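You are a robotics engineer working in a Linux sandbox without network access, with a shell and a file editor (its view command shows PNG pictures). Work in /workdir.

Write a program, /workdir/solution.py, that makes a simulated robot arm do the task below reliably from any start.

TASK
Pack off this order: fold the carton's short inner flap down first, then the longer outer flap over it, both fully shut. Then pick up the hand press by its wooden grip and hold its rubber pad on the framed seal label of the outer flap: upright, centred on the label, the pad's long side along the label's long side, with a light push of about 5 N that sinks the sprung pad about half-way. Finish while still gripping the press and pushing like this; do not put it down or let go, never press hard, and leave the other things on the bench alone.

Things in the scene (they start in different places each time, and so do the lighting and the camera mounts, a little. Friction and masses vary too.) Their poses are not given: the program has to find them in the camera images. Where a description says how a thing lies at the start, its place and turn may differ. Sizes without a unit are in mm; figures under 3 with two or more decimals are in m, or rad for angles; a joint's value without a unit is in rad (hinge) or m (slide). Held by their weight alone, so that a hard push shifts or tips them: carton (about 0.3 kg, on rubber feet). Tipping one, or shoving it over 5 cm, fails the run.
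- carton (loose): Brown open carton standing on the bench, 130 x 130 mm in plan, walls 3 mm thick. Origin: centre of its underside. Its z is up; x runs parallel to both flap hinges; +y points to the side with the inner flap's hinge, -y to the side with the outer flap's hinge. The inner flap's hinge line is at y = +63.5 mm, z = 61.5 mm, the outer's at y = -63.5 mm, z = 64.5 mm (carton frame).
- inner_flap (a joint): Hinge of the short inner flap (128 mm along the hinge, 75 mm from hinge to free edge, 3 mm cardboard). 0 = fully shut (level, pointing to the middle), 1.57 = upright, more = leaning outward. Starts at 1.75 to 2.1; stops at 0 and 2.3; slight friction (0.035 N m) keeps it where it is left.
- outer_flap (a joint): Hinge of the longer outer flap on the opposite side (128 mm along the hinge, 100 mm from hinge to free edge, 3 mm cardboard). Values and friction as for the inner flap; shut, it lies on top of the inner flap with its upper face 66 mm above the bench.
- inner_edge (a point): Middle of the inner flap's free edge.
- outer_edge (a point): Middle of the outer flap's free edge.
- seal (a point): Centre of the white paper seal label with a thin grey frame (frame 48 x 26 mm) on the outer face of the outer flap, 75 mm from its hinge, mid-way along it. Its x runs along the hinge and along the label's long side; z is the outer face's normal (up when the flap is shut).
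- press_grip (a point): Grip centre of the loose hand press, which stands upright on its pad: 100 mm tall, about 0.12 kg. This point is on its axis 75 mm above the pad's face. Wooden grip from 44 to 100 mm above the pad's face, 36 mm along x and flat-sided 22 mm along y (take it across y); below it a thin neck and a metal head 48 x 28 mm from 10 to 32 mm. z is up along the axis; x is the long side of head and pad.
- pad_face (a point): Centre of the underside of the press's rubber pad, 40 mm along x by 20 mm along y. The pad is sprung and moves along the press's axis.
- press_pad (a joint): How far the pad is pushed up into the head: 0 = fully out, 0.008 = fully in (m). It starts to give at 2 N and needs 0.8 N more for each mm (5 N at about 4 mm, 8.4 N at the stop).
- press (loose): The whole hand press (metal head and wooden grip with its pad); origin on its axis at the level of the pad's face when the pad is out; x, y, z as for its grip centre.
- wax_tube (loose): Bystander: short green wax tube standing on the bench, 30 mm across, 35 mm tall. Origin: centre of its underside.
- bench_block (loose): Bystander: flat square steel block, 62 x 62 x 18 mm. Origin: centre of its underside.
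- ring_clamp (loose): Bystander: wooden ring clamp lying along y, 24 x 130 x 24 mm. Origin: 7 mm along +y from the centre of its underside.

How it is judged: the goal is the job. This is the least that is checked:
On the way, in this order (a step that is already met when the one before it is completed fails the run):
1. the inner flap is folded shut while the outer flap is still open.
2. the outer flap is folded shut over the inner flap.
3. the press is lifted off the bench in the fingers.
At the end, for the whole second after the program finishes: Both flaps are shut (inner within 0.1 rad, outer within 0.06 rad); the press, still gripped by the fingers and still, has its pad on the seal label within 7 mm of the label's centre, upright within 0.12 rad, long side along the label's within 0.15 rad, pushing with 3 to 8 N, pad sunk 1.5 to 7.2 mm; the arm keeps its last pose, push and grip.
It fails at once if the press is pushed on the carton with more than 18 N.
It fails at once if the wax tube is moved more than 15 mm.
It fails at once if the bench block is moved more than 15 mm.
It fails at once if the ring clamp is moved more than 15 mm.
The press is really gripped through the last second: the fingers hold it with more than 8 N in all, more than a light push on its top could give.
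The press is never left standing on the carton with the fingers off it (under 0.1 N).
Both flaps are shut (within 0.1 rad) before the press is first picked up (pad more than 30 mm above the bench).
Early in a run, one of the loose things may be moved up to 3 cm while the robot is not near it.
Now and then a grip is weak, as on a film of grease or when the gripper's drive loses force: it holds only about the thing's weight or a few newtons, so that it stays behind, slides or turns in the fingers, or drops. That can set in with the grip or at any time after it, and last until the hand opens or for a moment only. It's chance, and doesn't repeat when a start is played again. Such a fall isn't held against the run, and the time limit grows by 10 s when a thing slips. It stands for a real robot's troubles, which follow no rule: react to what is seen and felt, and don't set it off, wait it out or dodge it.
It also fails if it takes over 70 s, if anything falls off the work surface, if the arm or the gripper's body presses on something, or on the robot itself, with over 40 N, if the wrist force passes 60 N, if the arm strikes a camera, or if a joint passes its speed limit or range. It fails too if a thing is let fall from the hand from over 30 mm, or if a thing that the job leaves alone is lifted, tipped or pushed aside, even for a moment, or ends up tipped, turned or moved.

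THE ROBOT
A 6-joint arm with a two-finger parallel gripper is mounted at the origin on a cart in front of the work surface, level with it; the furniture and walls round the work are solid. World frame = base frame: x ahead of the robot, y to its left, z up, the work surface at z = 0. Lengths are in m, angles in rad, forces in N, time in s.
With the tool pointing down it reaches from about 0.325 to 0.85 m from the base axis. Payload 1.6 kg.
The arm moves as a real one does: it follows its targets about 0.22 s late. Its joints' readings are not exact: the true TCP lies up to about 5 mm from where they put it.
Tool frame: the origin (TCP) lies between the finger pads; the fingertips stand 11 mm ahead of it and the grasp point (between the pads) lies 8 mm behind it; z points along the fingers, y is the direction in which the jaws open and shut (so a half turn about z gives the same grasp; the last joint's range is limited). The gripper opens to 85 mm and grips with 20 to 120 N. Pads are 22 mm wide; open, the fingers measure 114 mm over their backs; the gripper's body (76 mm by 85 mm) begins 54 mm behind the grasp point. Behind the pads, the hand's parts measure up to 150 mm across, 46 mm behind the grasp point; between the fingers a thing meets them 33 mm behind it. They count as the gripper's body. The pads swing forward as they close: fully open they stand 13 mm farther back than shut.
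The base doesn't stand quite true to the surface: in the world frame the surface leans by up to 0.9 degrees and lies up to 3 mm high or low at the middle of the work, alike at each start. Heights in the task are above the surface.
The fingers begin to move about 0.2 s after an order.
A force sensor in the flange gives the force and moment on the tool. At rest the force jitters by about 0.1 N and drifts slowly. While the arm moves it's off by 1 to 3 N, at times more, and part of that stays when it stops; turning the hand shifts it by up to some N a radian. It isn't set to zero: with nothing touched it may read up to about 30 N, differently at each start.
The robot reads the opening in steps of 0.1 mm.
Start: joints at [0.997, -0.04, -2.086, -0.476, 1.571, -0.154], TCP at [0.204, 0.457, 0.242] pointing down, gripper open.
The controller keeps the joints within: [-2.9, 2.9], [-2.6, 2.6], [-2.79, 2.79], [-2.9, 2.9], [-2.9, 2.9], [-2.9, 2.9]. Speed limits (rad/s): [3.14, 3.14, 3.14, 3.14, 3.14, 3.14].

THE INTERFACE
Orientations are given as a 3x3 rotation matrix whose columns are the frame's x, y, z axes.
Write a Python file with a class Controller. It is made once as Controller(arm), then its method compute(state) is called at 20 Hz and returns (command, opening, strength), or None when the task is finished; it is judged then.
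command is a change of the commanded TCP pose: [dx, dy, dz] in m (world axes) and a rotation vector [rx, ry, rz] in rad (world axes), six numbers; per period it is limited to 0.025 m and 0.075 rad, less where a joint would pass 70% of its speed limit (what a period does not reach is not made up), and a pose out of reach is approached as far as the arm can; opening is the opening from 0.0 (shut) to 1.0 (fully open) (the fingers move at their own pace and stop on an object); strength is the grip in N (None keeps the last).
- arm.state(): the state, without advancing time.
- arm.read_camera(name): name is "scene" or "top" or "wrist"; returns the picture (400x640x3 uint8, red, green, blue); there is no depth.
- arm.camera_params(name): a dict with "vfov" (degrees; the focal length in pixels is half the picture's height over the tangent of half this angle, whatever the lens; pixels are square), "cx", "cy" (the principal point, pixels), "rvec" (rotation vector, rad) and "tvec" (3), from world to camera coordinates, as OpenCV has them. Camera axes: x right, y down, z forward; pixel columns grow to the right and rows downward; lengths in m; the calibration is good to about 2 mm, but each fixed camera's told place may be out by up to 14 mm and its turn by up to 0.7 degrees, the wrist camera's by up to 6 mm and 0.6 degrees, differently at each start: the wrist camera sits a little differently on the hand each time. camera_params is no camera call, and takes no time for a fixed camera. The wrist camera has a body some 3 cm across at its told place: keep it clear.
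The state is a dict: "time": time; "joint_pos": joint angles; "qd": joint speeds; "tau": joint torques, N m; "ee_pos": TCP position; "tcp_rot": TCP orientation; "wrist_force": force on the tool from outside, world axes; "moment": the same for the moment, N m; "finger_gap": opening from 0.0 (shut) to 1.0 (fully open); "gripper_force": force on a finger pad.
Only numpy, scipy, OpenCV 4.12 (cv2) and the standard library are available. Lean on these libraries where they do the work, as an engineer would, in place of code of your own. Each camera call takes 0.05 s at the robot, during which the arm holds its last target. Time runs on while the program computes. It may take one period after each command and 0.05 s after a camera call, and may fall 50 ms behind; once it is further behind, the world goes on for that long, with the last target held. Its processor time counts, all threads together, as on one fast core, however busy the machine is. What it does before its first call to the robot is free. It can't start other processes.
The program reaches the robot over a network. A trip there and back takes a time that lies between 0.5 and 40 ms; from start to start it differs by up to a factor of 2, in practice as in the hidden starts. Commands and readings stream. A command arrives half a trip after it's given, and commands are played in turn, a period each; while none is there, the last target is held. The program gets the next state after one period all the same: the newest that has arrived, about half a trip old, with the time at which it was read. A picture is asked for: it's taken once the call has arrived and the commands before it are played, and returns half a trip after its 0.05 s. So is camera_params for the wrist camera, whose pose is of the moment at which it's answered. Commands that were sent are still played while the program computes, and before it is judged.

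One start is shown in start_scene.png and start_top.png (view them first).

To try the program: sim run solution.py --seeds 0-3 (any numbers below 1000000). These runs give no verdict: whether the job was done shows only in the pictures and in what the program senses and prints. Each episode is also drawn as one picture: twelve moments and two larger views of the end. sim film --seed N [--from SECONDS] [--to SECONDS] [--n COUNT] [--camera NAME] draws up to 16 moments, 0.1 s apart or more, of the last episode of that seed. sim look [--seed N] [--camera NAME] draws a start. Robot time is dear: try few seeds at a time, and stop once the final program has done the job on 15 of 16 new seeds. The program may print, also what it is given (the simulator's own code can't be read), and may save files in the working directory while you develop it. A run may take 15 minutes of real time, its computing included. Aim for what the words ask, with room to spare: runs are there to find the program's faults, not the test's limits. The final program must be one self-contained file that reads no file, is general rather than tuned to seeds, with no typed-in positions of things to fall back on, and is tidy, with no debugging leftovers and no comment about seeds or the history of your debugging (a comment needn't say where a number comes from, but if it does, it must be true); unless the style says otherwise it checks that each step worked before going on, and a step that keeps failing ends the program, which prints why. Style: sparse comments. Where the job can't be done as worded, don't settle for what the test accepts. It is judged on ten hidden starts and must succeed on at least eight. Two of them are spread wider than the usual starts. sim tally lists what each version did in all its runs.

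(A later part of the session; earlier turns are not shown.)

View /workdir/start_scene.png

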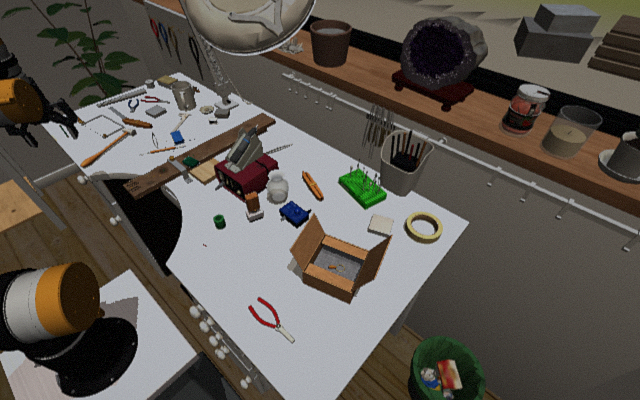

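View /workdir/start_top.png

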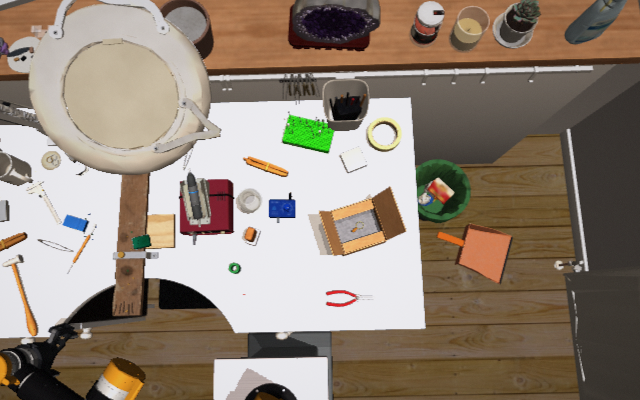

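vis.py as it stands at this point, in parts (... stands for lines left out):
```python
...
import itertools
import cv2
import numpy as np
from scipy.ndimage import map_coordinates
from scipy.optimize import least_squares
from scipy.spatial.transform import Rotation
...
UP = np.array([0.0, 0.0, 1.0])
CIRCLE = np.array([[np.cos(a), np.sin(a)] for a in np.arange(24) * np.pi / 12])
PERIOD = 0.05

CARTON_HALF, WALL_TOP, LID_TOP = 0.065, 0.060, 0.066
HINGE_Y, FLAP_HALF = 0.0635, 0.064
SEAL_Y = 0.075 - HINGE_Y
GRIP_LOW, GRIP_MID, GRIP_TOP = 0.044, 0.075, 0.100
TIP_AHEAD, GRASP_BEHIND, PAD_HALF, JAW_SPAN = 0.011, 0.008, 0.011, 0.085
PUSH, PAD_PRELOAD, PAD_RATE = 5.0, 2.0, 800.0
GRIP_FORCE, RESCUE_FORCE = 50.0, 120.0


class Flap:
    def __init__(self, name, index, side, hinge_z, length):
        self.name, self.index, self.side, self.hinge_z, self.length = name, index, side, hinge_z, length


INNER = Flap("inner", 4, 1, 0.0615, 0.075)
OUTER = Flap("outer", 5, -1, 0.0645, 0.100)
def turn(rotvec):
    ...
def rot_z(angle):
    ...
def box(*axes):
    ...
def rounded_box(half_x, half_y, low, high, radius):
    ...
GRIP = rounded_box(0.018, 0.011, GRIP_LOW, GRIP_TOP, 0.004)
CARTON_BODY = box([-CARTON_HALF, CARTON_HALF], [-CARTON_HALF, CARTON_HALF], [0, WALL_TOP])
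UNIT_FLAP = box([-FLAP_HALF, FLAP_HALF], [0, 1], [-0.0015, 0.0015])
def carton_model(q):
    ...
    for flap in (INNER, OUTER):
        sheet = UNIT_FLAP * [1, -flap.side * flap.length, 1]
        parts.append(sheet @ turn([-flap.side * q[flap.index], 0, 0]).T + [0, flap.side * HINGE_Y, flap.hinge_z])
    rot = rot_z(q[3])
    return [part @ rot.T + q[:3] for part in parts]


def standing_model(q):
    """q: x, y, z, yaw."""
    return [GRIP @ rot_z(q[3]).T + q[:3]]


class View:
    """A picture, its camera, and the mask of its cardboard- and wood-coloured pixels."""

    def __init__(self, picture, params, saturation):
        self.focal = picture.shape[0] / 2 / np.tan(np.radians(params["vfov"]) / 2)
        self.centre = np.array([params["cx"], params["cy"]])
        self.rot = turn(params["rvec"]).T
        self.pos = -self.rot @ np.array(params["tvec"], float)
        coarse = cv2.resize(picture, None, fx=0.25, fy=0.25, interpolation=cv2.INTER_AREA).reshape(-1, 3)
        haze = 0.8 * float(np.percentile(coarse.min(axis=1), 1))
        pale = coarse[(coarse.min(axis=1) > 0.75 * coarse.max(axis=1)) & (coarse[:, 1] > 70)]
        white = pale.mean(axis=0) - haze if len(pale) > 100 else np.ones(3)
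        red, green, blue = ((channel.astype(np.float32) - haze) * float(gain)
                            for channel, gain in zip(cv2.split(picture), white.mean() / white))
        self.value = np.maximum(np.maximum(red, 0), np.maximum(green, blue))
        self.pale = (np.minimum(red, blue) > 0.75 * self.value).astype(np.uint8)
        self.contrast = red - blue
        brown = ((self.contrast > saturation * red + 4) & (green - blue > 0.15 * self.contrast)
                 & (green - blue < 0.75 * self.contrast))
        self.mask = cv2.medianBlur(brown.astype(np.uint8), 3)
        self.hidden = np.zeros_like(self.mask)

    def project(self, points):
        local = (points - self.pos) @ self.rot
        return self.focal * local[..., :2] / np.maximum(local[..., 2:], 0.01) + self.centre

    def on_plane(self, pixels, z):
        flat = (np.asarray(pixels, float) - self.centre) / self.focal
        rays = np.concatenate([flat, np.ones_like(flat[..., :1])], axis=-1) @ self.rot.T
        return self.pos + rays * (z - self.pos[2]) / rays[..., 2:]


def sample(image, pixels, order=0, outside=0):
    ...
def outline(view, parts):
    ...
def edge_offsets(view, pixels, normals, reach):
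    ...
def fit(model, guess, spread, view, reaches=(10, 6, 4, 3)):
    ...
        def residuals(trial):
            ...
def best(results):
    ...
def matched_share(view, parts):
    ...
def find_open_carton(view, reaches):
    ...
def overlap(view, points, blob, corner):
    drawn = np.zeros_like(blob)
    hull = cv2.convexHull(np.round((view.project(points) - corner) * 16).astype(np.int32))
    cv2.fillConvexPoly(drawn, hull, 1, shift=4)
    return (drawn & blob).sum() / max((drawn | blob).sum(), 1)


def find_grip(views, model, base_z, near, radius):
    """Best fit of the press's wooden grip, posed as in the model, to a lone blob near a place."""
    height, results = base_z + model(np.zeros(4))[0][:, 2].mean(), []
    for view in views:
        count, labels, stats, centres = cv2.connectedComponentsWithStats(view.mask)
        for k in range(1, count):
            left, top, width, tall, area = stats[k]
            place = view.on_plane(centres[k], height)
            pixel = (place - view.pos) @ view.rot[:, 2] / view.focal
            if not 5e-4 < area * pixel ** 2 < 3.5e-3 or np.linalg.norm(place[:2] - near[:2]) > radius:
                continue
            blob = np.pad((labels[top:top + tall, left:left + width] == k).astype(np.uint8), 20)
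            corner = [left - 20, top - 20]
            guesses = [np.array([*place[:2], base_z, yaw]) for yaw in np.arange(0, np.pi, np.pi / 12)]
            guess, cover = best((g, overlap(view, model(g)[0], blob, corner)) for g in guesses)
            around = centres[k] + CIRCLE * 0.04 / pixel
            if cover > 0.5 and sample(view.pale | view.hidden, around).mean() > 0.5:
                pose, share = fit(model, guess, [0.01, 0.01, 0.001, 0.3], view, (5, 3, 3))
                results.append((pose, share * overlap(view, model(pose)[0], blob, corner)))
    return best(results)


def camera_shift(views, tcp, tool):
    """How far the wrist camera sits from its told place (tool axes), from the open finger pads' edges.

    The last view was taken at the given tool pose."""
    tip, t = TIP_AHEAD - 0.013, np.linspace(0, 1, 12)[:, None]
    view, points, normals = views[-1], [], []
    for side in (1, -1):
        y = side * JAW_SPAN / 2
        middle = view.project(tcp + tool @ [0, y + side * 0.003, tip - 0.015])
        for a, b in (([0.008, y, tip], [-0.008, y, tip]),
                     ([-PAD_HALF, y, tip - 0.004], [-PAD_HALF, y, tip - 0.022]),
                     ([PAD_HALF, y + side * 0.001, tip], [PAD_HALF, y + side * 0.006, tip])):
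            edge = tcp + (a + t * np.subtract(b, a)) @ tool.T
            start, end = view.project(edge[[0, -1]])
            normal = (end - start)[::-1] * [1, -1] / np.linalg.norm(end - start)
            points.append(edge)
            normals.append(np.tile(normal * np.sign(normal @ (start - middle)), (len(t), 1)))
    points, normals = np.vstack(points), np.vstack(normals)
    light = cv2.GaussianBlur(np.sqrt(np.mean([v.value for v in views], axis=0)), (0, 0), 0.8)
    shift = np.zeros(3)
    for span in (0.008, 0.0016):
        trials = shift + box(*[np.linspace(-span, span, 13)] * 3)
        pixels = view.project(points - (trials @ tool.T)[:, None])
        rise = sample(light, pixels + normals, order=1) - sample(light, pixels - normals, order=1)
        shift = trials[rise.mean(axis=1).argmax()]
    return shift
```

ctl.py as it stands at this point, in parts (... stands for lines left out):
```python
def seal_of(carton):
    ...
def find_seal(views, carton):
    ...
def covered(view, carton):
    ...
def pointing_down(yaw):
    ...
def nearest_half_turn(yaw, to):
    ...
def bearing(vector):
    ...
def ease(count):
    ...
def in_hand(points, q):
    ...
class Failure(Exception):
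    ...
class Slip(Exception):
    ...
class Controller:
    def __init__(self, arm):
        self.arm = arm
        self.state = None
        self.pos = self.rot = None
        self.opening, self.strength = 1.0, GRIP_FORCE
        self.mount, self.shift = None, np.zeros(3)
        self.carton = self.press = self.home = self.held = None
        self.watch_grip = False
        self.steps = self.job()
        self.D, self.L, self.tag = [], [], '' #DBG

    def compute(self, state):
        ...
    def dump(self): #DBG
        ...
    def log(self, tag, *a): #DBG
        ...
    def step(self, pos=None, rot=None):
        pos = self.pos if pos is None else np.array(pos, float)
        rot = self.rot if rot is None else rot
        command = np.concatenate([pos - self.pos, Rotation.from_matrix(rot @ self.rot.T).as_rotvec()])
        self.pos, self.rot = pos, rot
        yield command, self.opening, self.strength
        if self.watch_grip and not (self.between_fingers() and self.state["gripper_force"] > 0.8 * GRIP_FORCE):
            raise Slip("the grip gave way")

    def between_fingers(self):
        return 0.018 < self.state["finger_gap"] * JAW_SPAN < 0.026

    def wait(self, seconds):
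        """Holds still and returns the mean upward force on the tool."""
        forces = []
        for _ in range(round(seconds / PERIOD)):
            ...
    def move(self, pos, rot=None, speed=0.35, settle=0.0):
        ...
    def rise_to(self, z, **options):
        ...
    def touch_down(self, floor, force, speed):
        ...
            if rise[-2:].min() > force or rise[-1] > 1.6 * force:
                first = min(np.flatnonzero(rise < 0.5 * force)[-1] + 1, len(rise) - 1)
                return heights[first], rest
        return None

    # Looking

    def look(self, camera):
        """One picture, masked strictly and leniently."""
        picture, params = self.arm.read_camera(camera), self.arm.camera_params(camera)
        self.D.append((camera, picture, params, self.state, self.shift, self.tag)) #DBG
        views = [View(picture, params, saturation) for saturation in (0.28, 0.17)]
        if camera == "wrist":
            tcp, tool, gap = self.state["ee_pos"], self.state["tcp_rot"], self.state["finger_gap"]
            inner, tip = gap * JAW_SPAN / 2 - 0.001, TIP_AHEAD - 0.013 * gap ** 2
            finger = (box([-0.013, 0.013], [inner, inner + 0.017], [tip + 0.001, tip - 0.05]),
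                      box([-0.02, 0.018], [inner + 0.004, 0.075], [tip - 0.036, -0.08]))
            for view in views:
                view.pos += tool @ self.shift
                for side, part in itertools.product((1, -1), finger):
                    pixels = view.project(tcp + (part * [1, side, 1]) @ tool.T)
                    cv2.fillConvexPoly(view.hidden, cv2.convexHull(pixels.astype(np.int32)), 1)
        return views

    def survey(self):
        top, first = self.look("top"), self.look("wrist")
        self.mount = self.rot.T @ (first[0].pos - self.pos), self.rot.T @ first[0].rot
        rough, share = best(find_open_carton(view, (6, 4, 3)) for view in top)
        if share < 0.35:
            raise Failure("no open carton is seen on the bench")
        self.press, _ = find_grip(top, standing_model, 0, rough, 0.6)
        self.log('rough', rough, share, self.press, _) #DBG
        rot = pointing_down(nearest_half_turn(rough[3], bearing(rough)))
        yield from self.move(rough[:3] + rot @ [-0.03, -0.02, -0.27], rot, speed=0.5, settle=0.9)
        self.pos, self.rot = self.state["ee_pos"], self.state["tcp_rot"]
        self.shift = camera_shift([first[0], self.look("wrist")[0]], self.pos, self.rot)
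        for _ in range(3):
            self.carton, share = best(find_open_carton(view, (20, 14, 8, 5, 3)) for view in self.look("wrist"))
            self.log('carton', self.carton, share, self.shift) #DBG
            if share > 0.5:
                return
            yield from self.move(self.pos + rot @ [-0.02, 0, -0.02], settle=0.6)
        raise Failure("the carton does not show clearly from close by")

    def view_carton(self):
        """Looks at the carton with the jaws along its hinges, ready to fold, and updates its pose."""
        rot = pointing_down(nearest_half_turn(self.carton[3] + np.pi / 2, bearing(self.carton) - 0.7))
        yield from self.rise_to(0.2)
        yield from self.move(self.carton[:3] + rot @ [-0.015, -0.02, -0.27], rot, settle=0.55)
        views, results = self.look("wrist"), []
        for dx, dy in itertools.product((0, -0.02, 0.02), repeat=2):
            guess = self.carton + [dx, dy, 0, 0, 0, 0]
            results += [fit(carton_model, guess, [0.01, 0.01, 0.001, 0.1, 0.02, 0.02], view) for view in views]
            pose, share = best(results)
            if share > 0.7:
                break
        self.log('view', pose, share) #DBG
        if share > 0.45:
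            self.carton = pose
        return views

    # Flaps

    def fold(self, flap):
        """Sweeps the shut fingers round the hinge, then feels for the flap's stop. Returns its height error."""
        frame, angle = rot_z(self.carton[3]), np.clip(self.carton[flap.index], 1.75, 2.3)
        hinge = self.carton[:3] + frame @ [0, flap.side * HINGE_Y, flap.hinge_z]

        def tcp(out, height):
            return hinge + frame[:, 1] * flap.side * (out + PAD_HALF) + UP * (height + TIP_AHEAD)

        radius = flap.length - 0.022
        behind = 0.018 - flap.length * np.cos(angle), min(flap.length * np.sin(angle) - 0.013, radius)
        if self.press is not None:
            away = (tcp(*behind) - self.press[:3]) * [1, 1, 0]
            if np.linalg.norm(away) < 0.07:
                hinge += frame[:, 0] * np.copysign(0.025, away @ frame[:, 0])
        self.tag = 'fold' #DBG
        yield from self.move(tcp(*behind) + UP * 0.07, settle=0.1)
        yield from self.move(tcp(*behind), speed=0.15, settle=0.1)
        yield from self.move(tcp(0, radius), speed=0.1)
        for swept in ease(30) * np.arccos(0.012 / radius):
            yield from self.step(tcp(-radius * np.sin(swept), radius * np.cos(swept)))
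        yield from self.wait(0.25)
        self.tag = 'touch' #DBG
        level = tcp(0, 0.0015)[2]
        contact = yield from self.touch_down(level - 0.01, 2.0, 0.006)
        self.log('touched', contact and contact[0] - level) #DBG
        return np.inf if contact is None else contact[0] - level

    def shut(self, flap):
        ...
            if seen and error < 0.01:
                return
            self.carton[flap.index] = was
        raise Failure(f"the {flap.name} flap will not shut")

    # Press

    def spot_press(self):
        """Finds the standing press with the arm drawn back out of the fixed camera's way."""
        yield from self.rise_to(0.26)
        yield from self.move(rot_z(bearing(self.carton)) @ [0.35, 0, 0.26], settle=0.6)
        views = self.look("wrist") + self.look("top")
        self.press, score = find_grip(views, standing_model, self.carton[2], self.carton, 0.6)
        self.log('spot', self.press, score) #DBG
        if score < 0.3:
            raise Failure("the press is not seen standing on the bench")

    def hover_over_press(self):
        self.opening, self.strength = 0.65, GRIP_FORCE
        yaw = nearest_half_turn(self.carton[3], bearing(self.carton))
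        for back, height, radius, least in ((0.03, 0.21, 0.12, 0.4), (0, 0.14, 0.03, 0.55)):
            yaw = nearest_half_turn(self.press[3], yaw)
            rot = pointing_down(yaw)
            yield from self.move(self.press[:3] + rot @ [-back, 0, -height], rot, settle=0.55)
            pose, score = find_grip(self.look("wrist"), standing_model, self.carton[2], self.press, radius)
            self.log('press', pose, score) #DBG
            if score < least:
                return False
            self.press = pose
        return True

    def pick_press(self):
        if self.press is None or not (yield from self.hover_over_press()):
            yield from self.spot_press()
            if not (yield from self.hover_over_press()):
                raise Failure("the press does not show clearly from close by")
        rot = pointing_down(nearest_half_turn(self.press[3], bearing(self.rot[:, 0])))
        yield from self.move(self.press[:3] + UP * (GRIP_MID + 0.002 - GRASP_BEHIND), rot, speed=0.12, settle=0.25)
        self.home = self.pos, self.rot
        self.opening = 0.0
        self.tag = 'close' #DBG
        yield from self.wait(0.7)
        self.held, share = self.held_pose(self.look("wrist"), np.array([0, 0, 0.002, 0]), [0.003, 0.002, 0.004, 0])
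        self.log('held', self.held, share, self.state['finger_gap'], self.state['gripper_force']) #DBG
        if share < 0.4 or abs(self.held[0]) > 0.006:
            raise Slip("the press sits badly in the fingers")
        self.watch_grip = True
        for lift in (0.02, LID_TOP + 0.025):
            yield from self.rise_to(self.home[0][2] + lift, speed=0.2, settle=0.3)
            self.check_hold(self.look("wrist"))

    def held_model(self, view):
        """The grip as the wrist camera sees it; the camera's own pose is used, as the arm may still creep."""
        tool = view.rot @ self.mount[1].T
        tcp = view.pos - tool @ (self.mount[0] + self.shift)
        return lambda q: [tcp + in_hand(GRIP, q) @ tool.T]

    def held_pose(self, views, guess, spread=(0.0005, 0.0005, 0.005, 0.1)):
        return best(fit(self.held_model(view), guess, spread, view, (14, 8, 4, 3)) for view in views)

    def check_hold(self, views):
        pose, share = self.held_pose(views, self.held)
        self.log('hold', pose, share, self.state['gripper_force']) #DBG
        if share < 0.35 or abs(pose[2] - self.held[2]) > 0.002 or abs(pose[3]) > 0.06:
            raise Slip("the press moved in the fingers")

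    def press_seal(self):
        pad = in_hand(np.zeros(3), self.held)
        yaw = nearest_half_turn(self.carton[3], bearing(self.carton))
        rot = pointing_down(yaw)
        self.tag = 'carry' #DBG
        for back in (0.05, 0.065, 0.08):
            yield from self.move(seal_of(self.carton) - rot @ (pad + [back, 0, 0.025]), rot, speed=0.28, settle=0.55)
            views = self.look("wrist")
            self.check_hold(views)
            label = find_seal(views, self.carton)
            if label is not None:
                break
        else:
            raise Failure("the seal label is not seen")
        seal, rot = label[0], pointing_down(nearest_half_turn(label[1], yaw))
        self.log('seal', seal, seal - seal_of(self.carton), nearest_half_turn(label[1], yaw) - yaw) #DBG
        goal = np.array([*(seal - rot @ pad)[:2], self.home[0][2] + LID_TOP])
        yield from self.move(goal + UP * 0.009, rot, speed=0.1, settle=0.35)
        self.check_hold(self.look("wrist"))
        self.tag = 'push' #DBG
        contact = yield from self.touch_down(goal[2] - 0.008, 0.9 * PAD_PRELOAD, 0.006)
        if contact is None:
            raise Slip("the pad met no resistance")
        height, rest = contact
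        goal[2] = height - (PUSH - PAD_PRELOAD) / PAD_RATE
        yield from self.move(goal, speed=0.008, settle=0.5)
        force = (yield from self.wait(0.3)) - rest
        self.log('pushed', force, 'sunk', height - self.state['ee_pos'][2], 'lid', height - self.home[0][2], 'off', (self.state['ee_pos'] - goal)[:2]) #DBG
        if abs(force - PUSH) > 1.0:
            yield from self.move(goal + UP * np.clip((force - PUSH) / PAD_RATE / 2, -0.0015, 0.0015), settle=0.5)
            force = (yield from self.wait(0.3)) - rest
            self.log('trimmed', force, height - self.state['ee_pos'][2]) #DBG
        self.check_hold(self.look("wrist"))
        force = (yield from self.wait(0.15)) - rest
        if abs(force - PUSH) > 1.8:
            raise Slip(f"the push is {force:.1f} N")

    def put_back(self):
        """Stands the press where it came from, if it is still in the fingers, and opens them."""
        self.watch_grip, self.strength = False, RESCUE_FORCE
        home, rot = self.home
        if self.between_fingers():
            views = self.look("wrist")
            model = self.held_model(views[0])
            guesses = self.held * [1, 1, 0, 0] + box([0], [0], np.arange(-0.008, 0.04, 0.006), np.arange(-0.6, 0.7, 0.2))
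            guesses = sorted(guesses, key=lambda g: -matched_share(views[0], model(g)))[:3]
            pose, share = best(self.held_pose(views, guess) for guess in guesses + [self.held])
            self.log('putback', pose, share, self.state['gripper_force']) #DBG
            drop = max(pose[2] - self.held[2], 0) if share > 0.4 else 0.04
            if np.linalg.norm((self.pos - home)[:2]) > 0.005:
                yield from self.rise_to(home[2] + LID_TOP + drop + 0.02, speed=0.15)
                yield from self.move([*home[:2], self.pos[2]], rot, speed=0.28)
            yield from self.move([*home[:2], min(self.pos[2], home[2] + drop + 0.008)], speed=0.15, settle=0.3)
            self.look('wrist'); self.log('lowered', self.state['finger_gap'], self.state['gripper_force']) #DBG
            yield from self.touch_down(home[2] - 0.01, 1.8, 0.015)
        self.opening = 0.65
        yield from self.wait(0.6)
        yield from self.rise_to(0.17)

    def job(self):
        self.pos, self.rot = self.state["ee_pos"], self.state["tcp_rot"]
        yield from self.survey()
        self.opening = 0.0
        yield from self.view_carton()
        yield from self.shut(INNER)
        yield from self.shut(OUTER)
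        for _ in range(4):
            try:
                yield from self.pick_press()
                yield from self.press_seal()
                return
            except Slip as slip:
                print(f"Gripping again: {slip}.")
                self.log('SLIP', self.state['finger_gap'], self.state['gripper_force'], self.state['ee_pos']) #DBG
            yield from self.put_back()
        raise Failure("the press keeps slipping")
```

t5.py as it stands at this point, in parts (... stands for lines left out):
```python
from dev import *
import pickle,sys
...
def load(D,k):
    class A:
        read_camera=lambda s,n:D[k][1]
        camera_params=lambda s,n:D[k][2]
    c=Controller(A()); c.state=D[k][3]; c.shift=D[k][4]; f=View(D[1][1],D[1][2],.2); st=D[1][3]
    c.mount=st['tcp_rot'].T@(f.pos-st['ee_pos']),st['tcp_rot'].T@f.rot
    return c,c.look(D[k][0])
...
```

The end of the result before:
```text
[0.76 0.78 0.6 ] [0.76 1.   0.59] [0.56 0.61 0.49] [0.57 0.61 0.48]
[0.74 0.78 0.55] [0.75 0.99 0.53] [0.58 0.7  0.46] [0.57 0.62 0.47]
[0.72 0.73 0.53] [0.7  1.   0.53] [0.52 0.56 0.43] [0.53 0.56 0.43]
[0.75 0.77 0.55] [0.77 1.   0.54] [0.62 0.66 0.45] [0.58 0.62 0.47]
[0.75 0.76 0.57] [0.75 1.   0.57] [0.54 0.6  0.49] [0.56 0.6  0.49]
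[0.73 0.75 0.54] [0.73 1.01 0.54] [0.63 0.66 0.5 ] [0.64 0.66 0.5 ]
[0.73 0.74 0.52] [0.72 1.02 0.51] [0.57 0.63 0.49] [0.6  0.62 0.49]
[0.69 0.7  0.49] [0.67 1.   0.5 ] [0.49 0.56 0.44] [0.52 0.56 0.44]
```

```bash
cd /workdir; python3 - <<'E'
def rep(s,a,b):
    assert s.count(a)==1,(a,s.count(a)); return s.replace(a,b)
s=open('vis.py').read()
a=s.index('def standing_model'); b=s.index('class View')
s=s[:a]+'''class Posture:
    """A way for the press to rest. Its poses are the grip centre's x and y, the support's z, and a yaw.

    The yaw of a lying press points from its pad to its grip."""

    def __init__(self, axes, height, width):
        self.axes, self.height, self.width = np.array(axes, float), height, width

    def place(self, points, q):
        return (points - UP * GRIP_MID) @ self.axes @ rot_z(q[3]).T + q[:3] + UP * self.height

    def model(self, q):
        return [self.place(GRIP, q)]


STANDING = Posture(np.eye(3), GRIP_MID, 0.022)
ON_FACE = Posture([[0, 1, 0], [0, 0, 1], [1, 0, 0]], 0.0135, 0.036)
ON_EDGE = Posture([[0, 0, 1], [0, -1, 0], [1, 0, 0]], 0.02, 0.022)


'''+s[b:]
s=rep(s,"params, saturation):","params, saturation, greenness):")
s=rep(s,"& (green - blue < 0.75 * self.contrast))","& (green - blue < 0.75 * self.contrast) & (green < greenness * red))")
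s=rep(s,"GRIP_FORCE, RESCUE_FORCE = 50.0, 120.0\n","""GRIP_FORCE, READY_OPENING = 50.0, 0.65

# Least saturation and greatest green/red ratio of a mask; the last two tell wood from cardboard.
CARDBOARD = ((0.28, 1.0), (0.17, 1.0))
WOOD = CARDBOARD + ((0.28, 0.68), (0.28, 0.62))
""")
a=s.index('def find_grip'); b=s.index('def camera_shift')
s=s[:a]+'''def over_carton(points, carton, margin):
    return np.abs((points - carton[:3]) @ rot_z(carton[3]))[..., :2].max(axis=-1) < CARTON_HALF + margin


def pad_shows(view, posture, pose):
    """Whether a lying press's dark pad is seen beside its pale head."""
    pad, head = (view.project(posture.place(box([-0.007, 0, 0.007], [-0.005, 0, 0.005], [z]), pose)
                              + UP * 0.7 * posture.height) for z in (0.005, 0.021))
    return (not sample(view.hidden, pad, outside=1).any() and sample(view.pale, head).mean() > 0.6
            and np.median(sample(view.value, pad)) < 0.6 * np.median(sample(view.value, head)))


def fit_blob(view, blob, corner, centre, posture, base):
    place = view.on_plane(centre, base + posture.height)
    size = blob.sum() * view.pixel_size(place) ** 2
    if not 5e-4 < size < 3.5e-3:
        return None, 0.0
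    guesses = [np.array([*place[:2], base, yaw]) for yaw in np.arange(0, np.pi, np.pi / 12)]
    guess, cover = best((g, overlap(view, posture.model(g)[0], blob, corner)) for g in guesses)
    results = []
    for flip in () if cover < 0.5 else (0,) if posture is STANDING else (0, np.pi):
        pose, share = fit(posture.model, guess + [0, 0, 0, flip], [0.01, 0.01, 0.001, 0.3], view, (7, 4, 3))
        if posture is STANDING or pad_shows(view, posture, pose):
            results.append((pose, share * overlap(view, posture.model(pose)[0], blob, corner)))
    return best(results)


def find_press(views, carton, near, radius, postures=(STANDING, ON_FACE, ON_EDGE)):
    """Best fit of the wooden grip to a lone blob near a place. Returns its posture, pose and score."""
    results = [(STANDING, None, 0.0)]
    for view in views:
        _, labels, stats, centres = cv2.connectedComponentsWithStats(view.mask)
        for k in 1 + np.flatnonzero(stats[1:, 4] > 40):
            left, top, width, tall, _ = stats[k]
            blob = np.pad((labels[top:top + tall, left:left + width] == k).astype(np.uint8), 20)
            for posture, raised in itertools.product(postures, (False, True)):
                base = carton[2] + raised * LID_TOP
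                place = view.on_plane(centres[k], base + posture.height)
                around = centres[k] + CIRCLE * 0.045 / view.pixel_size(place)
                if (np.linalg.norm(place[:2] - near[:2]) < radius and over_carton(place, carton, 0.01) == raised
                        and (raised or sample(view.pale | view.hidden, around).mean() > 0.5)):
                    results.append((posture, *fit_blob(view, blob, [left - 20, top - 20], centres[k], posture, base)))
    return max(results, key=lambda result: result[2] * (1.0 if result[0] is STANDING else 1.3))


'''+s[b:]
s=rep(s,"    def on_plane(","""    def pixel_size(self, point):
        return (point - self.pos) @ self.rot[:, 2] / self.focal

    def on_plane(""")
open('vis.py','w').write(s)

s=open('ctl.py').read()
s=rep(s,'''    def look(self, camera):
        """One picture, masked strictly and leniently."""''','''    def look(self, camera, colours=CARDBOARD):
        """One picture, as a view for each colour mask."""''')
s=rep(s,"[View(picture, params, saturation) for saturation in (0.28, 0.17)]","[View(picture, params, *colour) for colour in colours]")
s=rep(s,"self.press, _ = find_grip(top, standing_model, 0, rough, 0.6)","_, self.press, _ = find_press(top, rough, rough, 0.6, [STANDING])")
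s=rep(s,"self.opening, self.strength = 1.0, GRIP_FORCE","self.opening = 1.0")
s=rep(s,"yield command, self.opening, self.strength","yield command, self.opening, GRIP_FORCE")
s=rep(s,"self.carton = self.press = self.home = self.held = None","self.carton = self.press = self.home = self.held = self.lid_level = None\n        self.posture = STANDING")
s=rep(s,'''    def between_fingers(self):
        return 0.018 < self.state["finger_gap"] * JAW_SPAN < 0.026''','''    def between_fingers(self):
        return abs(self.state["finger_gap"] * JAW_SPAN - self.posture.width) < 0.004''')
s=rep(s,"level - 0.01, 2.0, 0.006","level - 0.01, 2.0, 0.005")
s=rep(s,"0.012 / radius","0.011 / radius")
s=rep(s,'''        yield from self.move(tcp(*behind) + UP * 0.07, settle=0.1)
''','''        yield from self.move(tcp(*behind) + UP * 0.07, settle=0.4)
        moved = self.carton_moved()
        self.log('moved', moved) #DBG
''')
s=rep(s,'''        views, results = self.look("wrist"), []
        for dx''','''        views = self.look("wrist")
        self.track_carton(views)
        return views

    def track_carton(self, views):
        results = []
        for dx''')
s=rep(s,'''        if share > 0.45:
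            self.carton = pose
        return views
''','''        return pose if share > 0.45 else self.carton

    def carton_moved(self):
        return np.linalg.norm((self.track_carton(self.look("wrist")) - self.carton)[:2]) > 0.01
''')
s=rep(s,"        self.track_carton(views)\n","        self.carton = self.track_carton(views)\n")
s=rep(s,'''        moved = self.carton_moved()
        self.log('moved', moved) #DBG
''','''        if check and self.carton_moved():
            yield from self.view_carton()
            return (yield from self.fold(flap, check=False))
''')
s=rep(s,"def fold(self, flap):","def fold(self, flap, check=True):")
s=s[:s.index("    # Press\n")]+'''    # Press

    def spot_press(self):
        """Finds the press with the arm drawn back out of the top camera's way."""
        yield from self.rise_to(0.22)
        yield from self.move(rot_z(bearing(self.carton)) @ [0.38, 0, 0.3], settle=0.5)
        views = self.look("wrist", WOOD) + self.look("top", WOOD)
        self.posture, self.press, score = find_press(views, self.carton, self.carton, 0.6)
        self.log('spot', self.posture.height, self.press, score) #DBG
        if score < 0.25:
            raise Failure("the press is not seen")

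    def hover_over_press(self):
        """Looks at the press from high up, then from just above it. Returns whether it showed clearly."""
        yaw = nearest_half_turn(self.carton[3], bearing(self.carton))
        for height, radius, least in ((0.22, 0.25, 0.45), (0.14, 0.03, 0.55)):
            yaw = nearest_half_turn(self.press[3], yaw)
            yaw = yaw if abs(yaw - bearing(self.press)) < 2.5 else nearest_half_turn(yaw, bearing(self.press))
            rot = pointing_down(yaw)
            back = 0.035 if height > 0.2 or self.posture is not STANDING else 0
            yield from self.move(self.press[:3] + rot @ [-back, 0, -height], rot, settle=0.55)
            posture, pose, score = find_press(self.look("wrist", WOOD), self.carton, self.press, radius)
            self.log('press', posture.height, pose, score) #DBG
            if score < least:
                return False
            self.posture, self.press = posture, pose
        return True

    def locate_press(self):
        self.opening = READY_OPENING
        if self.press is None or not (yield from self.hover_over_press()):
            yield from self.spot_press()
            if not (yield from self.hover_over_press()):
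                raise Failure("the press does not show clearly from close by")

    def close_fingers(self):
        self.opening = 0.0
        yield from self.wait(0.7)

    def let_go(self):
        self.opening = (self.posture.width + 0.03) / JAW_SPAN
        yield from self.wait(0.55)
        yield from self.move(self.pos - self.rot[:, 2] * 0.05)
        yield from self.rise_to(0.19)

    def set_down(self, floor):
        contact = yield from self.touch_down(floor, 1.8, 0.012)
        if contact is not None:
            yield from self.step([*self.pos[:2], contact[0]])

    def lift_lying(self, lean):
        """Lifts the lying press by its grip, the hand leaning over the grip's end. Returns the TCP in its frame."""
        frame = rot_z(self.press[3])
        rot = turn(frame[:, 1] * lean) @ pointing_down(nearest_half_turn(self.press[3], bearing(self.press)))
        grasp = self.press[:3] + UP * (self.posture.height + 0.009)
        hand = np.vstack([box([-0.012, 0.012], [-0.04, 0, 0.04], [0.01, -0.03]),
                          box([-0.02, 0.02], [-0.07, 0.07], [-0.05, -0.08]), box([-0.038, 0.038], [0], [-0.06, -0.1])])
        hand = grasp + hand @ rot.T
        if (over_carton(hand, self.carton, 0.003) & (hand[:, 2] < self.carton[2] + LID_TOP + 0.003)).any():
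            return None
        self.opening = (self.posture.width + 0.018) / JAW_SPAN
        yield from self.move(grasp + UP * 0.09, rot, settle=0.1)
        yield from self.move(grasp, speed=0.1, settle=0.3)
        yield from self.close_fingers()
        self.look('wrist'); self.log('lying', self.state['finger_gap'], self.state['joint_pos']) #DBG
        yield from self.rise_to(0.18, speed=0.25)
        if not self.between_fingers():
            raise Slip("the lying press stayed behind")
        return rot, grasp[2] - self.press[2]

    def stand_up(self):
        """Stands a fallen press where it first stood; if it lies awkwardly, only lays it there in a better turn."""
        outward = rot_z(bearing(self.home))
        aside = outward[:, 1] * np.sign(outward[:, 1] @ (self.home[:3] - self.carton[:3]))
        heading, lean = self.press[3], 0.7
        grasp = None
        if np.cos(heading - bearing(self.press)) > -0.4:
            grasp = yield from self.lift_lying(lean)
        if grasp is not None:
            rot = rot_z(bearing(aside)) @ turn([0, -np.pi / 2, 0]) @ rot_z(-heading) @ grasp[0]
            height = GRIP_MID
        else:
            grasp = yield from self.lift_lying(0)
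            if grasp is None:
                raise Failure("the press has fallen too close to the carton to be picked up")
            rot, height = rot_z(bearing(aside) - heading) @ grasp[0], grasp[1]
        yield from self.move((self.pos + self.home[:3] + UP * 0.18) / 2, pointing_down(bearing(self.home)))
        yield from self.move(self.home[:3] + UP * 0.17, rot)
        yield from self.move(self.home[:3] + UP * (height + 0.011), speed=0.2, settle=0.35)
        self.look('scene'); self.log('standing', self.state['finger_gap'], self.state['joint_pos']) #DBG
        if self.between_fingers():
            yield from self.set_down(self.home[2] + height - 0.004)
            self.press = np.array([*self.home[:3], bearing(self.home)])
        yield from self.let_go()

    def pick_press(self):
        yield from self.locate_press()
        for _ in range(3):
            if self.posture is STANDING or self.home is None:
                break
            yield from self.stand_up()
            yield from self.locate_press()
        if self.posture is not STANDING:
            raise Failure("the press lies on its side and cannot be stood up")
        self.press[3] = nearest_half_turn(self.press[3], bearing(self.rot[:, 0]))
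        if self.home is None:
            self.home = self.press.copy()
        rot = pointing_down(self.press[3])
        self.held = np.array([0.001, 0, 0.005, 0])
        yield from self.move(self.press[:3] - rot @ in_hand(np.zeros(3), self.held), rot, speed=0.12, settle=0.25)
        start = self.pos[2]
        self.lid_level = start - self.press[2] + self.carton[2] + LID_TOP
        self.tag = 'close' #DBG
        yield from self.close_fingers()
        self.held, share = self.held_pose(self.look("wrist", WOOD), self.held, [0.003, 0.002, 0.0002, 0])
        self.log('held', self.held, share, self.state['finger_gap'], self.state['gripper_force']) #DBG
        if share < 0.35 or abs(self.held[0]) > 0.006:
            raise Slip("the press sits badly in the fingers")
        self.watch_grip = True
        for height in (start + 0.02, self.lid_level + 0.022):
            yield from self.rise_to(height, speed=0.2, settle=0.25)
            self.check_hold(self.look("wrist", WOOD))

    def held_model(self, view):
        """The grip in the hand, placed from the wrist camera's pose, as the arm may still be moving."""
        tool = view.rot @ self.mount[1].T
        tcp = view.pos - tool @ (self.mount[0] + self.shift)
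        return lambda q: [tcp + in_hand(GRIP, q) @ tool.T]

    def held_pose(self, views, guess, spread=(0.0002, 0.0002, 0.005, 0.1)):
        return best(fit(self.held_model(view), guess, spread, view, (14, 6, 3)) for view in views)

    def check_hold(self, views):
        pose, share = self.held_pose(views, self.held)
        self.log('hold', pose, share, self.state['gripper_force']) #DBG
        if share < 0.35 or abs(pose[2] - self.held[2]) > 0.003 or abs(pose[3]) > 0.06:
            raise Slip("the press moved in the fingers")

    def press_seal(self):
        pad = in_hand(np.zeros(3), self.held) * [1, 1, 0]
        yaw = nearest_half_turn(self.carton[3], bearing(self.carton))
        rot = pointing_down(yaw)
        self.tag = 'carry' #DBG
        for back in (0.05, 0.07, 0.09):
            above = np.array([*seal_of(self.carton)[:2], self.lid_level + 0.022])
            yield from self.move(above - rot @ (pad + [back, 0, 0]), rot, speed=0.28, settle=0.5)
            views = self.look("wrist", WOOD)
            self.check_hold(views)
            label = find_seal(views, self.carton)
            if label is not None:
                break
        else:
            raise Failure("the seal label is not seen")
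        rot = pointing_down(nearest_half_turn(label[1], yaw))
        self.log('seal', label[0], label[0] - seal_of(self.carton), nearest_half_turn(label[1], yaw) - yaw) #DBG
        goal = np.array([*label[0][:2], self.lid_level]) - rot @ pad
        yield from self.move(goal + UP * 0.006, rot, speed=0.1, settle=0.35)
        self.check_hold(self.look("wrist", WOOD))
        self.tag = 'push' #DBG
        contact = yield from self.touch_down(goal[2] - 0.009, 0.9 * PAD_PRELOAD, 0.006)
        if contact is None:
            raise Slip("the pad met no resistance")

        # The pad's spring sets the push more exactly than the drifting force sensor, which only trims it.
        height, rest = contact
        goal[2] = height - (PUSH - PAD_PRELOAD) / PAD_RATE
        yield from self.move(goal, speed=0.008, settle=0.45)
        force = (yield from self.wait(0.3)) - rest
        self.log('pushed', force, 'sunk', height - self.state['ee_pos'][2], 'lid', height - self.lid_level, 'off', (self.state['ee_pos'] - goal)[:2]) #DBG
        if abs(force - PUSH) > 1.0:
            yield from self.move(goal + UP * np.clip((force - PUSH) / PAD_RATE / 2, -0.0015, 0.0015), settle=0.6)
        self.check_hold(self.look("wrist", WOOD))
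        force = (yield from self.wait(0.2)) - rest
        self.log('final', force, height - self.state['ee_pos'][2]) #DBG
        if abs(force - PUSH) > 1.6:
            raise Slip(f"the push is {force:.1f} N")

    def hanging_pose(self):
        """Where the press has slid or turned to in the fingers."""
        if not self.between_fingers():
            raise Slip("the press has dropped")
        views = self.look("wrist", WOOD)
        model = self.held_model(views[0])
        guesses = self.held + box([0], [0], np.arange(-0.012, 0.04, 0.004), np.arange(-0.6, 0.7, 0.15))
        starts = [max(guesses, key=lambda q: matched_share(view, model(q))) for view in views[::2]]
        pose, share = best(self.held_pose(views, guess) for guess in starts + [self.held])
        self.log('hanging', pose, share, self.state['gripper_force']) #DBG
        return pose if share > 0.35 else self.held + [0, 0, 0.035, 0]

    def put_back(self):
        """Stands the loosely held press on the bench, never on the carton."""
        on_bench = self.press[2] < self.carton[2] + LID_TOP / 2
        spot = self.press if on_bench else self.home
        if np.linalg.norm(self.pos[:2] - spot[:2]) > 0.008:
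            for _ in range(3):
                lack = self.lid_level + self.hanging_pose()[2] - self.held[2] + 0.012 - self.pos[2]
                if lack < 0.005:
                    break
                yield from self.move(self.pos + UP * lack, speed=0.05, settle=0.3)
            yield from self.move([*spot[:2], self.pos[2]], speed=0.25, settle=0.15)
        pose = self.hanging_pose()
        rot = self.rot @ turn([0, -pose[3] if abs(pose[3]) > 0.1 else 0, 0])
        level = spot[2] - (rot @ in_hand(np.zeros(3), pose))[2]
        yield from self.move([*self.pos[:2], min(self.pos[2], level + 0.008)], rot, speed=0.15, settle=0.25)
        self.log('lowered', self.state['finger_gap'], self.state['gripper_force']) #DBG
        if self.between_fingers():
            yield from self.set_down(min(level - 0.008, spot[2] + GRIP_MID - GRASP_BEHIND))
        self.press = np.array([*self.pos[:2], spot[2], bearing(rot[:, 0])])

    def recover(self):
        self.watch_grip = False
        slipped_at = self.state["ee_pos"]
        try:
            if self.posture is STANDING:
                yield from self.put_back()
        except Slip as slip:
            print(f"Searching again: {slip}.")
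            self.press = np.array([*slipped_at[:2], self.carton[2] + LID_TOP, bearing(self.rot[:, 0])])
        yield from self.let_go()

    def job(self):
        self.pos, self.rot = self.state["ee_pos"], self.state["tcp_rot"]
        yield from self.survey()
        self.opening = 0.0
        yield from self.view_carton()
        yield from self.shut(INNER)
        yield from self.shut(OUTER)
        for _ in range(4):
            try:
                yield from self.pick_press()
                yield from self.press_seal()
                return
            except Slip as slip:
                print(f"Gripping again: {slip}.")
                self.log('SLIP', self.state['finger_gap'], self.state['gripper_force'], self.state['ee_pos']) #DBG
            yield from self.recover()
        raise Failure("the press keeps slipping")
'''
s=s.replace("Returns the TCP in its frame.\"\"\"","\n\n        Returns the hand's turn and height at the grasp, or None if the carton is in the way.\"\"\"").replace("grip's end. \n","grip's end.\n")
open('ctl.py','w').write(s)
E
cat vis.py ctl.py > dev.py; sed -i 's/View(D\[1\]\[1\],D\[1\]\[2\],.2)/View(D[1][1],D[1][2],.2,1)/; s/c.look(D\[k\]\[0\])/c.look(D[k][0],WOOD)/' t5.py
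cat > t7.py <<'E'
from t5 import *
import time
np.set_printoptions(precision=3)
for f,car in ((147704,[.4248,-.3218,0,.28]),(163161,[.5347,-.3564,0,.05]),(163254,[.469,-.268,0,-.21])):
    D,L=pickle.load(open(f'd/drop_{f}.pkl','rb')); car=np.array(car)
    for k in [0,7,8]+list(range(12,len(D))):
        if D[k][3]['finger_gap']<.5: continue
        c,V=load(D,k); t=time.time(); po,q,s=find_press(V,car,car,.6); t=time.time()-t
        print(f,k,D[k][0],po.height,q,[round(float(find_press(V,car,car,.6,[p])[2]),2) for p in (STANDING,ON_FACE,ON_EDGE)],round(t,2))
E
python3 t7.py
```

```text
147704 0 top 0.075 [ 0.46   0.042 -0.     0.517] [0.68, 0.0, 0.0] 0.17
147704 7 wrist 0.075 [ 0.464  0.051 -0.002  0.325] [0.76, 0.0, 0.0] 0.11
147704 8 wrist 0.075 [ 0.463  0.051 -0.003  0.35 ] [0.88, 0.0, 0.0] 0.12
147704 14 wrist 0.0135 [ 0.401  0.052 -0.002  1.934] [0.34, 0.8, 0.33] 0.09
147704 15 wrist 0.075 None [0.0, 0.0, 0.0] 0.02
147704 16 top 0.0135 [ 0.396  0.042 -0.     1.949] [0.49, 0.8, 0.47] 0.22
147704 17 wrist 0.0135 [ 0.401  0.052 -0.002  1.939] [0.48, 0.77, 0.25] 0.2
147704 18 wrist 0.0135 [ 0.4    0.052 -0.002  1.941] [0.43, 0.73, 0.19] 0.15
163161 0 top 0.075 [ 0.465 -0.039 -0.     2.355] [0.46, 0.0, 0.0] 0.04
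163161 7 wrist 0.075 [ 0.456 -0.031 -0.002  2.203] [0.87, 0.0, 0.0] 0.23
163161 8 wrist 0.075 [ 0.455 -0.031 -0.002  2.197] [0.91, 0.0, 0.0] 0.19
163161 14 wrist 0.075 None [0.0, 0.0, 0.0] 0.02
163161 15 wrist 0.075 [ 0.216 -0.047  0.     0.937] [0.22, 0.0, 0.0] 0.01
163161 16 top 0.02 [ 0.606 -0.28  -0.     5.752] [0.69, 0.0, 0.57] 0.07
163161 17 wrist 0.02 [ 0.596 -0.273 -0.001  5.722] [0.29, 0.0, 0.74] 0.26
163254 0 top 0.075 [ 0.451 -0.033 -0.     2.134] [0.71, 0.0, 0.0] 0.1
163254 7 wrist 0.075 [ 0.473 -0.046 -0.001  2.007] [0.88, 0.0, 0.0] 0.19
163254 8 wrist 0.075 [ 0.471 -0.046 -0.002  1.991] [0.91, 0.0, 0.0] 0.2
163254 14 wrist 0.02 [ 0.452 -0.043 -0.001  1.715] [0.34, 0.0, 0.79] 0.19
163254 15 wrist 0.02 [ 0.452 -0.044 -0.001  1.729] [0.21, 0.0, 0.66] 0.17
163254 16 top 0.02 [ 0.446 -0.029 -0.     1.733] [0.51, 0.0, 0.77] 0.17
163254 17 wrist 0.02 [ 0.452 -0.044 -0.001  1.712] [0.27, 0.0, 0.86] 0.19
```

```bash
cd /workdir; cat > inj.py <<'E'

Base=Controller
class Controller(Base):
    t0=None; mode=None
    def compute(self,st):
        if self.mode is None:
            m=open('/workdir/modes.txt').read().split(); k=str(int(abs(self.arm.camera_params('top')['tvec'][0])*1e6))
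            self.mode=dict(x.split(':') for x in m).get(k,'0.6'); print('MODE',self.mode)
        if self.t0 is None:
            if self.mode in('weak','lid'):
                if self.tag=='push': self.t0=st['time']+.8
            elif self.tag=='carry': self.t0=st['time']+float(self.mode)-.2
        on=self.t0 is not None and self.t0<st['time']<self.t0+.3
        if on and self.mode=='weak': st=dict(st,gripper_force=20.)
        r=super().compute(st)
        if on and r is not None and self.mode!='weak': r=(r[0],.36,r[2])
        if self.mode=='lid' and self.t0 is not None and self.t0<st['time']<self.t0+3.5 and r is not None and r[1]==0: r=(r[0],.285,r[2])
        return r
E
echo 147704:0.3 163161:0.8 163254:weak 158462:lid 161164:0.1 > modes.txt
cat dev.py inj.py > devi.py; sim run devi.py --seeds 50-54 > o.txt;  grep -vE "rough|view|touched|drawn" o.txt; grep view o.txt | head -12
```

```text
seed 50: ran (47.64 s, 0.85 s of it while the program computed)
  peaks (forces smoothed over 0.04 s; joint_speed as a share of its limit): {'wrist_N': 9.24, 'joint_speed': 0.46}
  printed:
    MODE lid
    3.3 #3 carton [ 0.468  -0.2186 -0.0011  0.3098  1.8442  1.9799] 0.9603 [-0.0011 -0.0027  0.0021]
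    25.1 #9 press 0.075 [ 0.4058 -0.0371 -0.0004  1.2932] 0.7775
    26.4 #10 press 0.075 [ 0.4056 -0.038  -0.0011  1.3079] 0.8782
    28.5 #11 held [ 0.0002 -0.0008  0.005   0.    ] 0.8973 0.252 50.6561
    29.2 #12 hold [ 0.0002 -0.0008  0.005   0.0036] 0.9001 50.5206
    30.0 #13 hold [ 0.0002 -0.0008  0.005   0.007 ] 0.88 50.4902
    31.8 #14 hold [ 0.0002 -0.0008  0.005   0.0076] 0.8861 50.5093
    31.8 #14 seal [ 0.4644 -0.2077  0.0672] [-0.0017 -0.0022  0.    ] -0.0002
    33.0 #15 hold [ 0.0002 -0.0007  0.0051  0.0027] 0.9285 50.4943
    Gripping again: the grip gave way.
    34.2 #15 SLIP 0.307 0.0 [ 0.4646 -0.2087  0.1398]
    Searching again: the press has dropped.
    36.5 #16 press 0.075 [ 0.4672 -0.2075  0.0658  0.2406] 0.6345
    37.8 #17 press 0.075 [ 0.4663 -0.2074  0.0654  0.2423] 0.7148
    39.8 #18 held [ 0.0007 -0.0012  0.0051  0.    ] 0.8071 0.2556 50.4138
    40.5 #19 hold [ 0.0007 -0.0012  0.0051 -0.0083] 0.7534 50.3568
    40.9 #20 hold [ 0.0007 -0.0011  0.006  -0.0219] 0.8527 50.3569
    42.0 #21 hold [ 0.0007 -0.0011  0.0052 -0.0132] 0.8722 50.3387
    42.0 #21 seal [ 0.4641 -0.2074  0.0672] [-0.0019 -0.0019  0.    ] -0.0017
    43.2 #22 hold [ 0.0007 -0.0011  0.0053 -0.0137] 0.8674 50.4199
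    46.1 #22 pushed 5.2189 sunk 0.0036 lid -0.0014 off [ 0.0001 -0.0001]
    46.1 #23 hold [ 0.0007 -0.0011  0.0052 -0.0141] 0.8411 50.8486
    46.3 #23 final 5.2976 0.0036
    Done: both flaps are shut and the press is held on the seal.
    /workdir/d/r_158462.pkl
seed 51: ran (61.49 s, 1.94 s of it while the program computed)
  peaks (forces smoothed over 0.04 s; joint_speed as a share of its limit): {'wrist_N': 8.98, 'joint_speed': 0.54}
  printed:
    MODE weak
    3.3 #3 carton [ 0.4692 -0.2678 -0.0011 -0.214   1.923   1.8813] 0.9441 [ 0.      0.0016 -0.0029]
    23.2 #9 press 0.075 [ 0.4726 -0.0462 -0.0006  2.0062] 0.8538
    24.8 #10 press 0.075 [ 0.4716 -0.0459 -0.0012  1.9884] 0.8911
    26.9 #11 held [-0.0002 -0.0004  0.0051  0.    ] 0.82 0.2508 50.8517
    27.5 #12 hold [-0.0002 -0.0005  0.0052 -0.0115] 0.7943 50.7988
    28.4 #13 hold [-0.0002 -0.0005  0.0051 -0.01  ] 0.827 50.798
    30.1 #14 hold [-0.0002 -0.0005  0.0052 -0.0107] 0.8056 50.6071
    30.1 #14 seal [ 0.4711 -0.2567  0.0669] [0.0005 0.003  0.    ] 0.0015
    31.4 #15 hold [-0.0002 -0.0005  0.0052 -0.0101] 0.7088 50.6137
    Gripping again: the grip gave way.
    32.4 #15 SLIP 0.2508 20.0 [ 0.4714 -0.2574  0.1411]
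    32.4 #16 hanging [-0.0002 -0.0006  0.0051 -0.0096] 0.7438 20.0
    33.2 #17 hanging [-0.0002 -0.0005  0.0051 -0.0107] 0.6746 50.6264
    34.9 #18 hanging [-0.0002 -0.0005  0.0051 -0.0106] 0.76 50.7288
    36.1 #18 lowered 0.2508 50.7336
    39.6 #19 press 0.075 [ 0.4736 -0.0459 -0.0006  2.9058] 0.8047
    41.0 #20 press 0.075 [ 0.4727 -0.0456 -0.0015  2.9074] 0.8596
    43.1 #21 held [-0.0001 -0.0007  0.005   0.    ] 0.8303 0.2508 50.8151
    43.7 #22 hold [-0.0001 -0.0007  0.0052 -0.0031] 0.7933 50.6975
    Gripping again: the grip gave way.
    44.3 #22 SLIP 0.2532 30.4916 [ 0.4721 -0.046   0.1197]
    44.3 #23 hanging [-0.0001 -0.0007  0.0052 -0.0034] 0.7692 30.4916
    45.5 #23 lowered 0.2556 18.6269
    49.1 #24 press 0.075 [ 0.474  -0.0446 -0.0005  2.879 ] 0.8172
    50.5 #25 press 0.075 [ 0.4731 -0.0443 -0.0015  2.881 ] 0.8681
    52.6 #26 held [-0.0001 -0.0007  0.005   0.    ] 0.8226 0.2508 50.7184
    53.2 #27 hold [-0.0002 -0.0008  0.0052 -0.0038] 0.7892 50.5609
    54.1 #28 hold [-0.0002 -0.0008  0.0052 -0.0031] 0.7914 50.5723
    55.8 #29 hold [-0.0002 -0.0008  0.0052 -0.005 ] 0.7425 50.5332
    55.8 #29 seal [ 0.4714 -0.257   0.0669] [0.0008 0.0027 0.    ] -0.0016
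    57.0 #30 hold [-0.0002 -0.0008  0.0052 -0.0034] 0.6871 50.5339
    59.9 #30 pushed 4.9813 sunk 0.0036 lid -0.0021 off [ 0.0001 -0.0001]
    59.9 #31 hold [-0.0001 -0.0008  0.0051 -0.0045] 0.7587 51.1242
    60.2 #31 final 5.0246 0.0036
    Done: both flaps are shut and the press is held on the seal.
    /workdir/d/r_163254.pkl
seed 52: ran (41.09 s, 1.61 s of it while the program computed)
  peaks (forces smoothed over 0.04 s; joint_speed as a share of its limit): {'wrist_N': 9.25, 'joint_speed': 0.7}
  printed:
    MODE 0.1
    3.5 #3 carton [ 0.6261 -0.2212 -0.0016 -0.3217  1.9416  2.0947] 0.9233 [ 0.0037  0.0005 -0.0029]
    23.9 #9 press 0.075 [ 0.4943 -0.0373 -0.0014  1.3676] 0.8779
    25.3 #10 press 0.075 [ 0.4944 -0.0374 -0.0014  1.3595] 0.9096
    27.4 #11 held [ 0.0005 -0.0004  0.005   0.    ] 0.8957 0.2508 50.7287
    28.0 #12 hold [ 0.0005 -0.0004  0.0051  0.002 ] 0.8878 50.4792
    28.9 #13 hold [ 0.0005 -0.0004  0.0051 -0.0024] 0.8941 50.4867
    Gripping again: the grip gave way.
    29.3 #13 SLIP 0.2926 0.0 [ 0.4963 -0.0386  0.1606]
    29.3 #14 hanging [ 0.0005 -0.0008  0.0124 -0.0034] 0.7164 0.0
    Searching again: the press has dropped.
    32.1 #15 press 0.0135 [ 0.5795 -0.0492  0.0006  0.0248] 0.4923
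    34.8 #16 press 0.075 [ 0.5644 -0.0525  0.      1.5948] 0.3403
    37.1 #18 spot 0.0135 [ 0.0543 -0.1342 -0.0001  4.2922] 0.2753
    39.6 #19 press 0.075 None 0.0
    Stopped: the press does not show clearly from close by.
    /workdir/d/r_161164.pkl
seed 53: ran (44.58 s, 0.75 s of it while the program computed)
  peaks (forces smoothed over 0.04 s; joint_speed as a share of its limit): {'wrist_N': 10.29, 'joint_speed': 0.47}
  printed:
    MODE 0.3
    3.6 #3 carton [ 0.4248 -0.3219 -0.0016  0.2834  1.7982  1.9627] 0.7185 [-0.0013  0.0013  0.0016]
    23.7 #9 press 0.075 [ 0.4641  0.0512 -0.0023  0.3337] 0.7608
    25.1 #10 press 0.075 [ 0.4632  0.0509 -0.0031  0.3535] 0.8797
    27.1 #11 held [ 0.     -0.0001  0.0051  0.    ] 0.8412 0.2508 50.6923
    27.8 #12 hold [ 0.     -0.0002  0.0052 -0.0082] 0.864 50.4678
    28.6 #13 hold [ 0.     -0.0002  0.0052 -0.0081] 0.8623 50.4744
    Gripping again: the grip gave way.
    29.2 #13 SLIP 0.307 0.0 [0.4594 0.0346 0.16  ]
    Searching again: the press has dropped.
    31.4 #14 press 0.075 [ 0.4519  0.0367 -0.0012  0.2962] 0.8197
    32.9 #15 press 0.075 [ 0.451   0.0358 -0.0024  0.2912] 0.872
    35.0 #16 held [0.0003 0.0002 0.0051 0.    ] 0.8114 0.2508 50.7534
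    35.6 #17 hold [ 0.0003  0.0002  0.0054 -0.0102] 0.8644 50.6682
    36.5 #18 hold [ 0.0003  0.0002  0.0054 -0.0107] 0.8605 50.6648
    39.0 #19 hold [ 0.0003  0.0002  0.0059 -0.0188] 0.7911 50.6608
    39.0 #19 seal [ 0.4206 -0.3102  0.0653] [-0.0005  0.0001  0.    ] 0.0011
    40.3 #20 hold [ 0.0003  0.0002  0.0055 -0.0176] 0.7833 50.6579
    43.0 #20 pushed 5.7824 sunk 0.0036 lid -0.0013 off [ 0.0001 -0.0001]
    43.0 #21 hold [ 0.0003  0.0002  0.0054 -0.0157] 0.7825 51.1988
    43.3 #21 final 5.7972 0.0036
    Done: both flaps are shut and the press is held on the seal.
    /workdir/d/r_147704.pkl
seed 54: ran (39.21 s, 1.18 s of it while the program computed)
  peaks (forces smoothed over 0.04 s; joint_speed as a share of its limit): {'wrist_N': 62.59, 'joint_speed': 0.42}
  printed:
    MODE 0.8
    3.7 #3 carton [ 0.5347 -0.3563 -0.0007  0.0501  1.7685  1.8764] 0.701 [ 0.0016  0.0029 -0.0024]
    24.2 #9 press 0.075 [ 0.4563 -0.0315 -0.0006  2.2023] 0.8435
    25.7 #10 press 0.075 [ 0.4553 -0.0312 -0.0011  2.192 ] 0.9026
    27.8 #11 held [-0.0004 -0.0007  0.005   0.    ] 0.8405 0.2508 50.8307
    28.4 #12 hold [-0.0004 -0.0007  0.0051 -0.0023] 0.8512 50.7923
    29.3 #13 hold [-0.0004 -0.0007  0.0051 -0.0006] 0.8405 50.7848
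    Gripping again: the grip gave way.
    30.3 #13 SLIP 0.2926 0.0 [ 0.4667 -0.1494  0.1623]
    30.3 #14 hanging [-0.0004 -0.0009  0.0081  0.0102] 0.8884 0.0
    Searching again: the press has dropped.
    34.1 #15 press 0.0135 [ 0.5224 -0.0733 -0.      1.1717] 0.6996
    36.7 #16 press 0.0135 [ 0.5194 -0.0701 -0.0015  1.1456] 0.853
    Stopped: the hand ran into something.
    /workdir/d/r_163161.pkl
5 run
    6.0 #4 view [ 0.4697 -0.2171 -0.001   0.3094  1.8519  1.9805] 0.9837
    7.2 #5 view [ 0.4687 -0.2167 -0.0005  0.3068  1.8227  1.9805] 0.9725
    13.6 #6 view [ 0.4692 -0.2154 -0.0003  0.3103  0.0182  2.001 ] 0.9735
    14.8 #7 view [ 0.4695 -0.2166 -0.0004  0.3028  0.0182  1.9756] 0.9556
    21.6 #8 view [ 0.4695 -0.2164  0.0012  0.306   0.0264 -0.0095] 0.9295
    6.0 #4 view [ 0.468  -0.2704 -0.0011 -0.2136  1.9299  1.8746] 0.9826
    7.2 #5 view [ 0.468  -0.2702 -0.0007 -0.2143  1.9199  1.8746] 0.9732
    13.7 #6 view [ 0.4682 -0.2699 -0.0006 -0.2134  0.0161  1.8801] 0.9783
    15.0 #7 view [ 0.4671 -0.2704 -0.0008 -0.2222  0.0161  1.8542] 0.9763
    21.5 #8 view [ 0.4681 -0.2709  0.0009 -0.2158  0.0224 -0.0106] 0.9425
    6.2 #4 view [ 0.6284 -0.2208 -0.002  -0.322   1.9468  2.095 ] 0.985
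    7.4 #5 view [ 0.6285 -0.2211 -0.0022 -0.3257  1.9354  2.095 ] 0.9757
```

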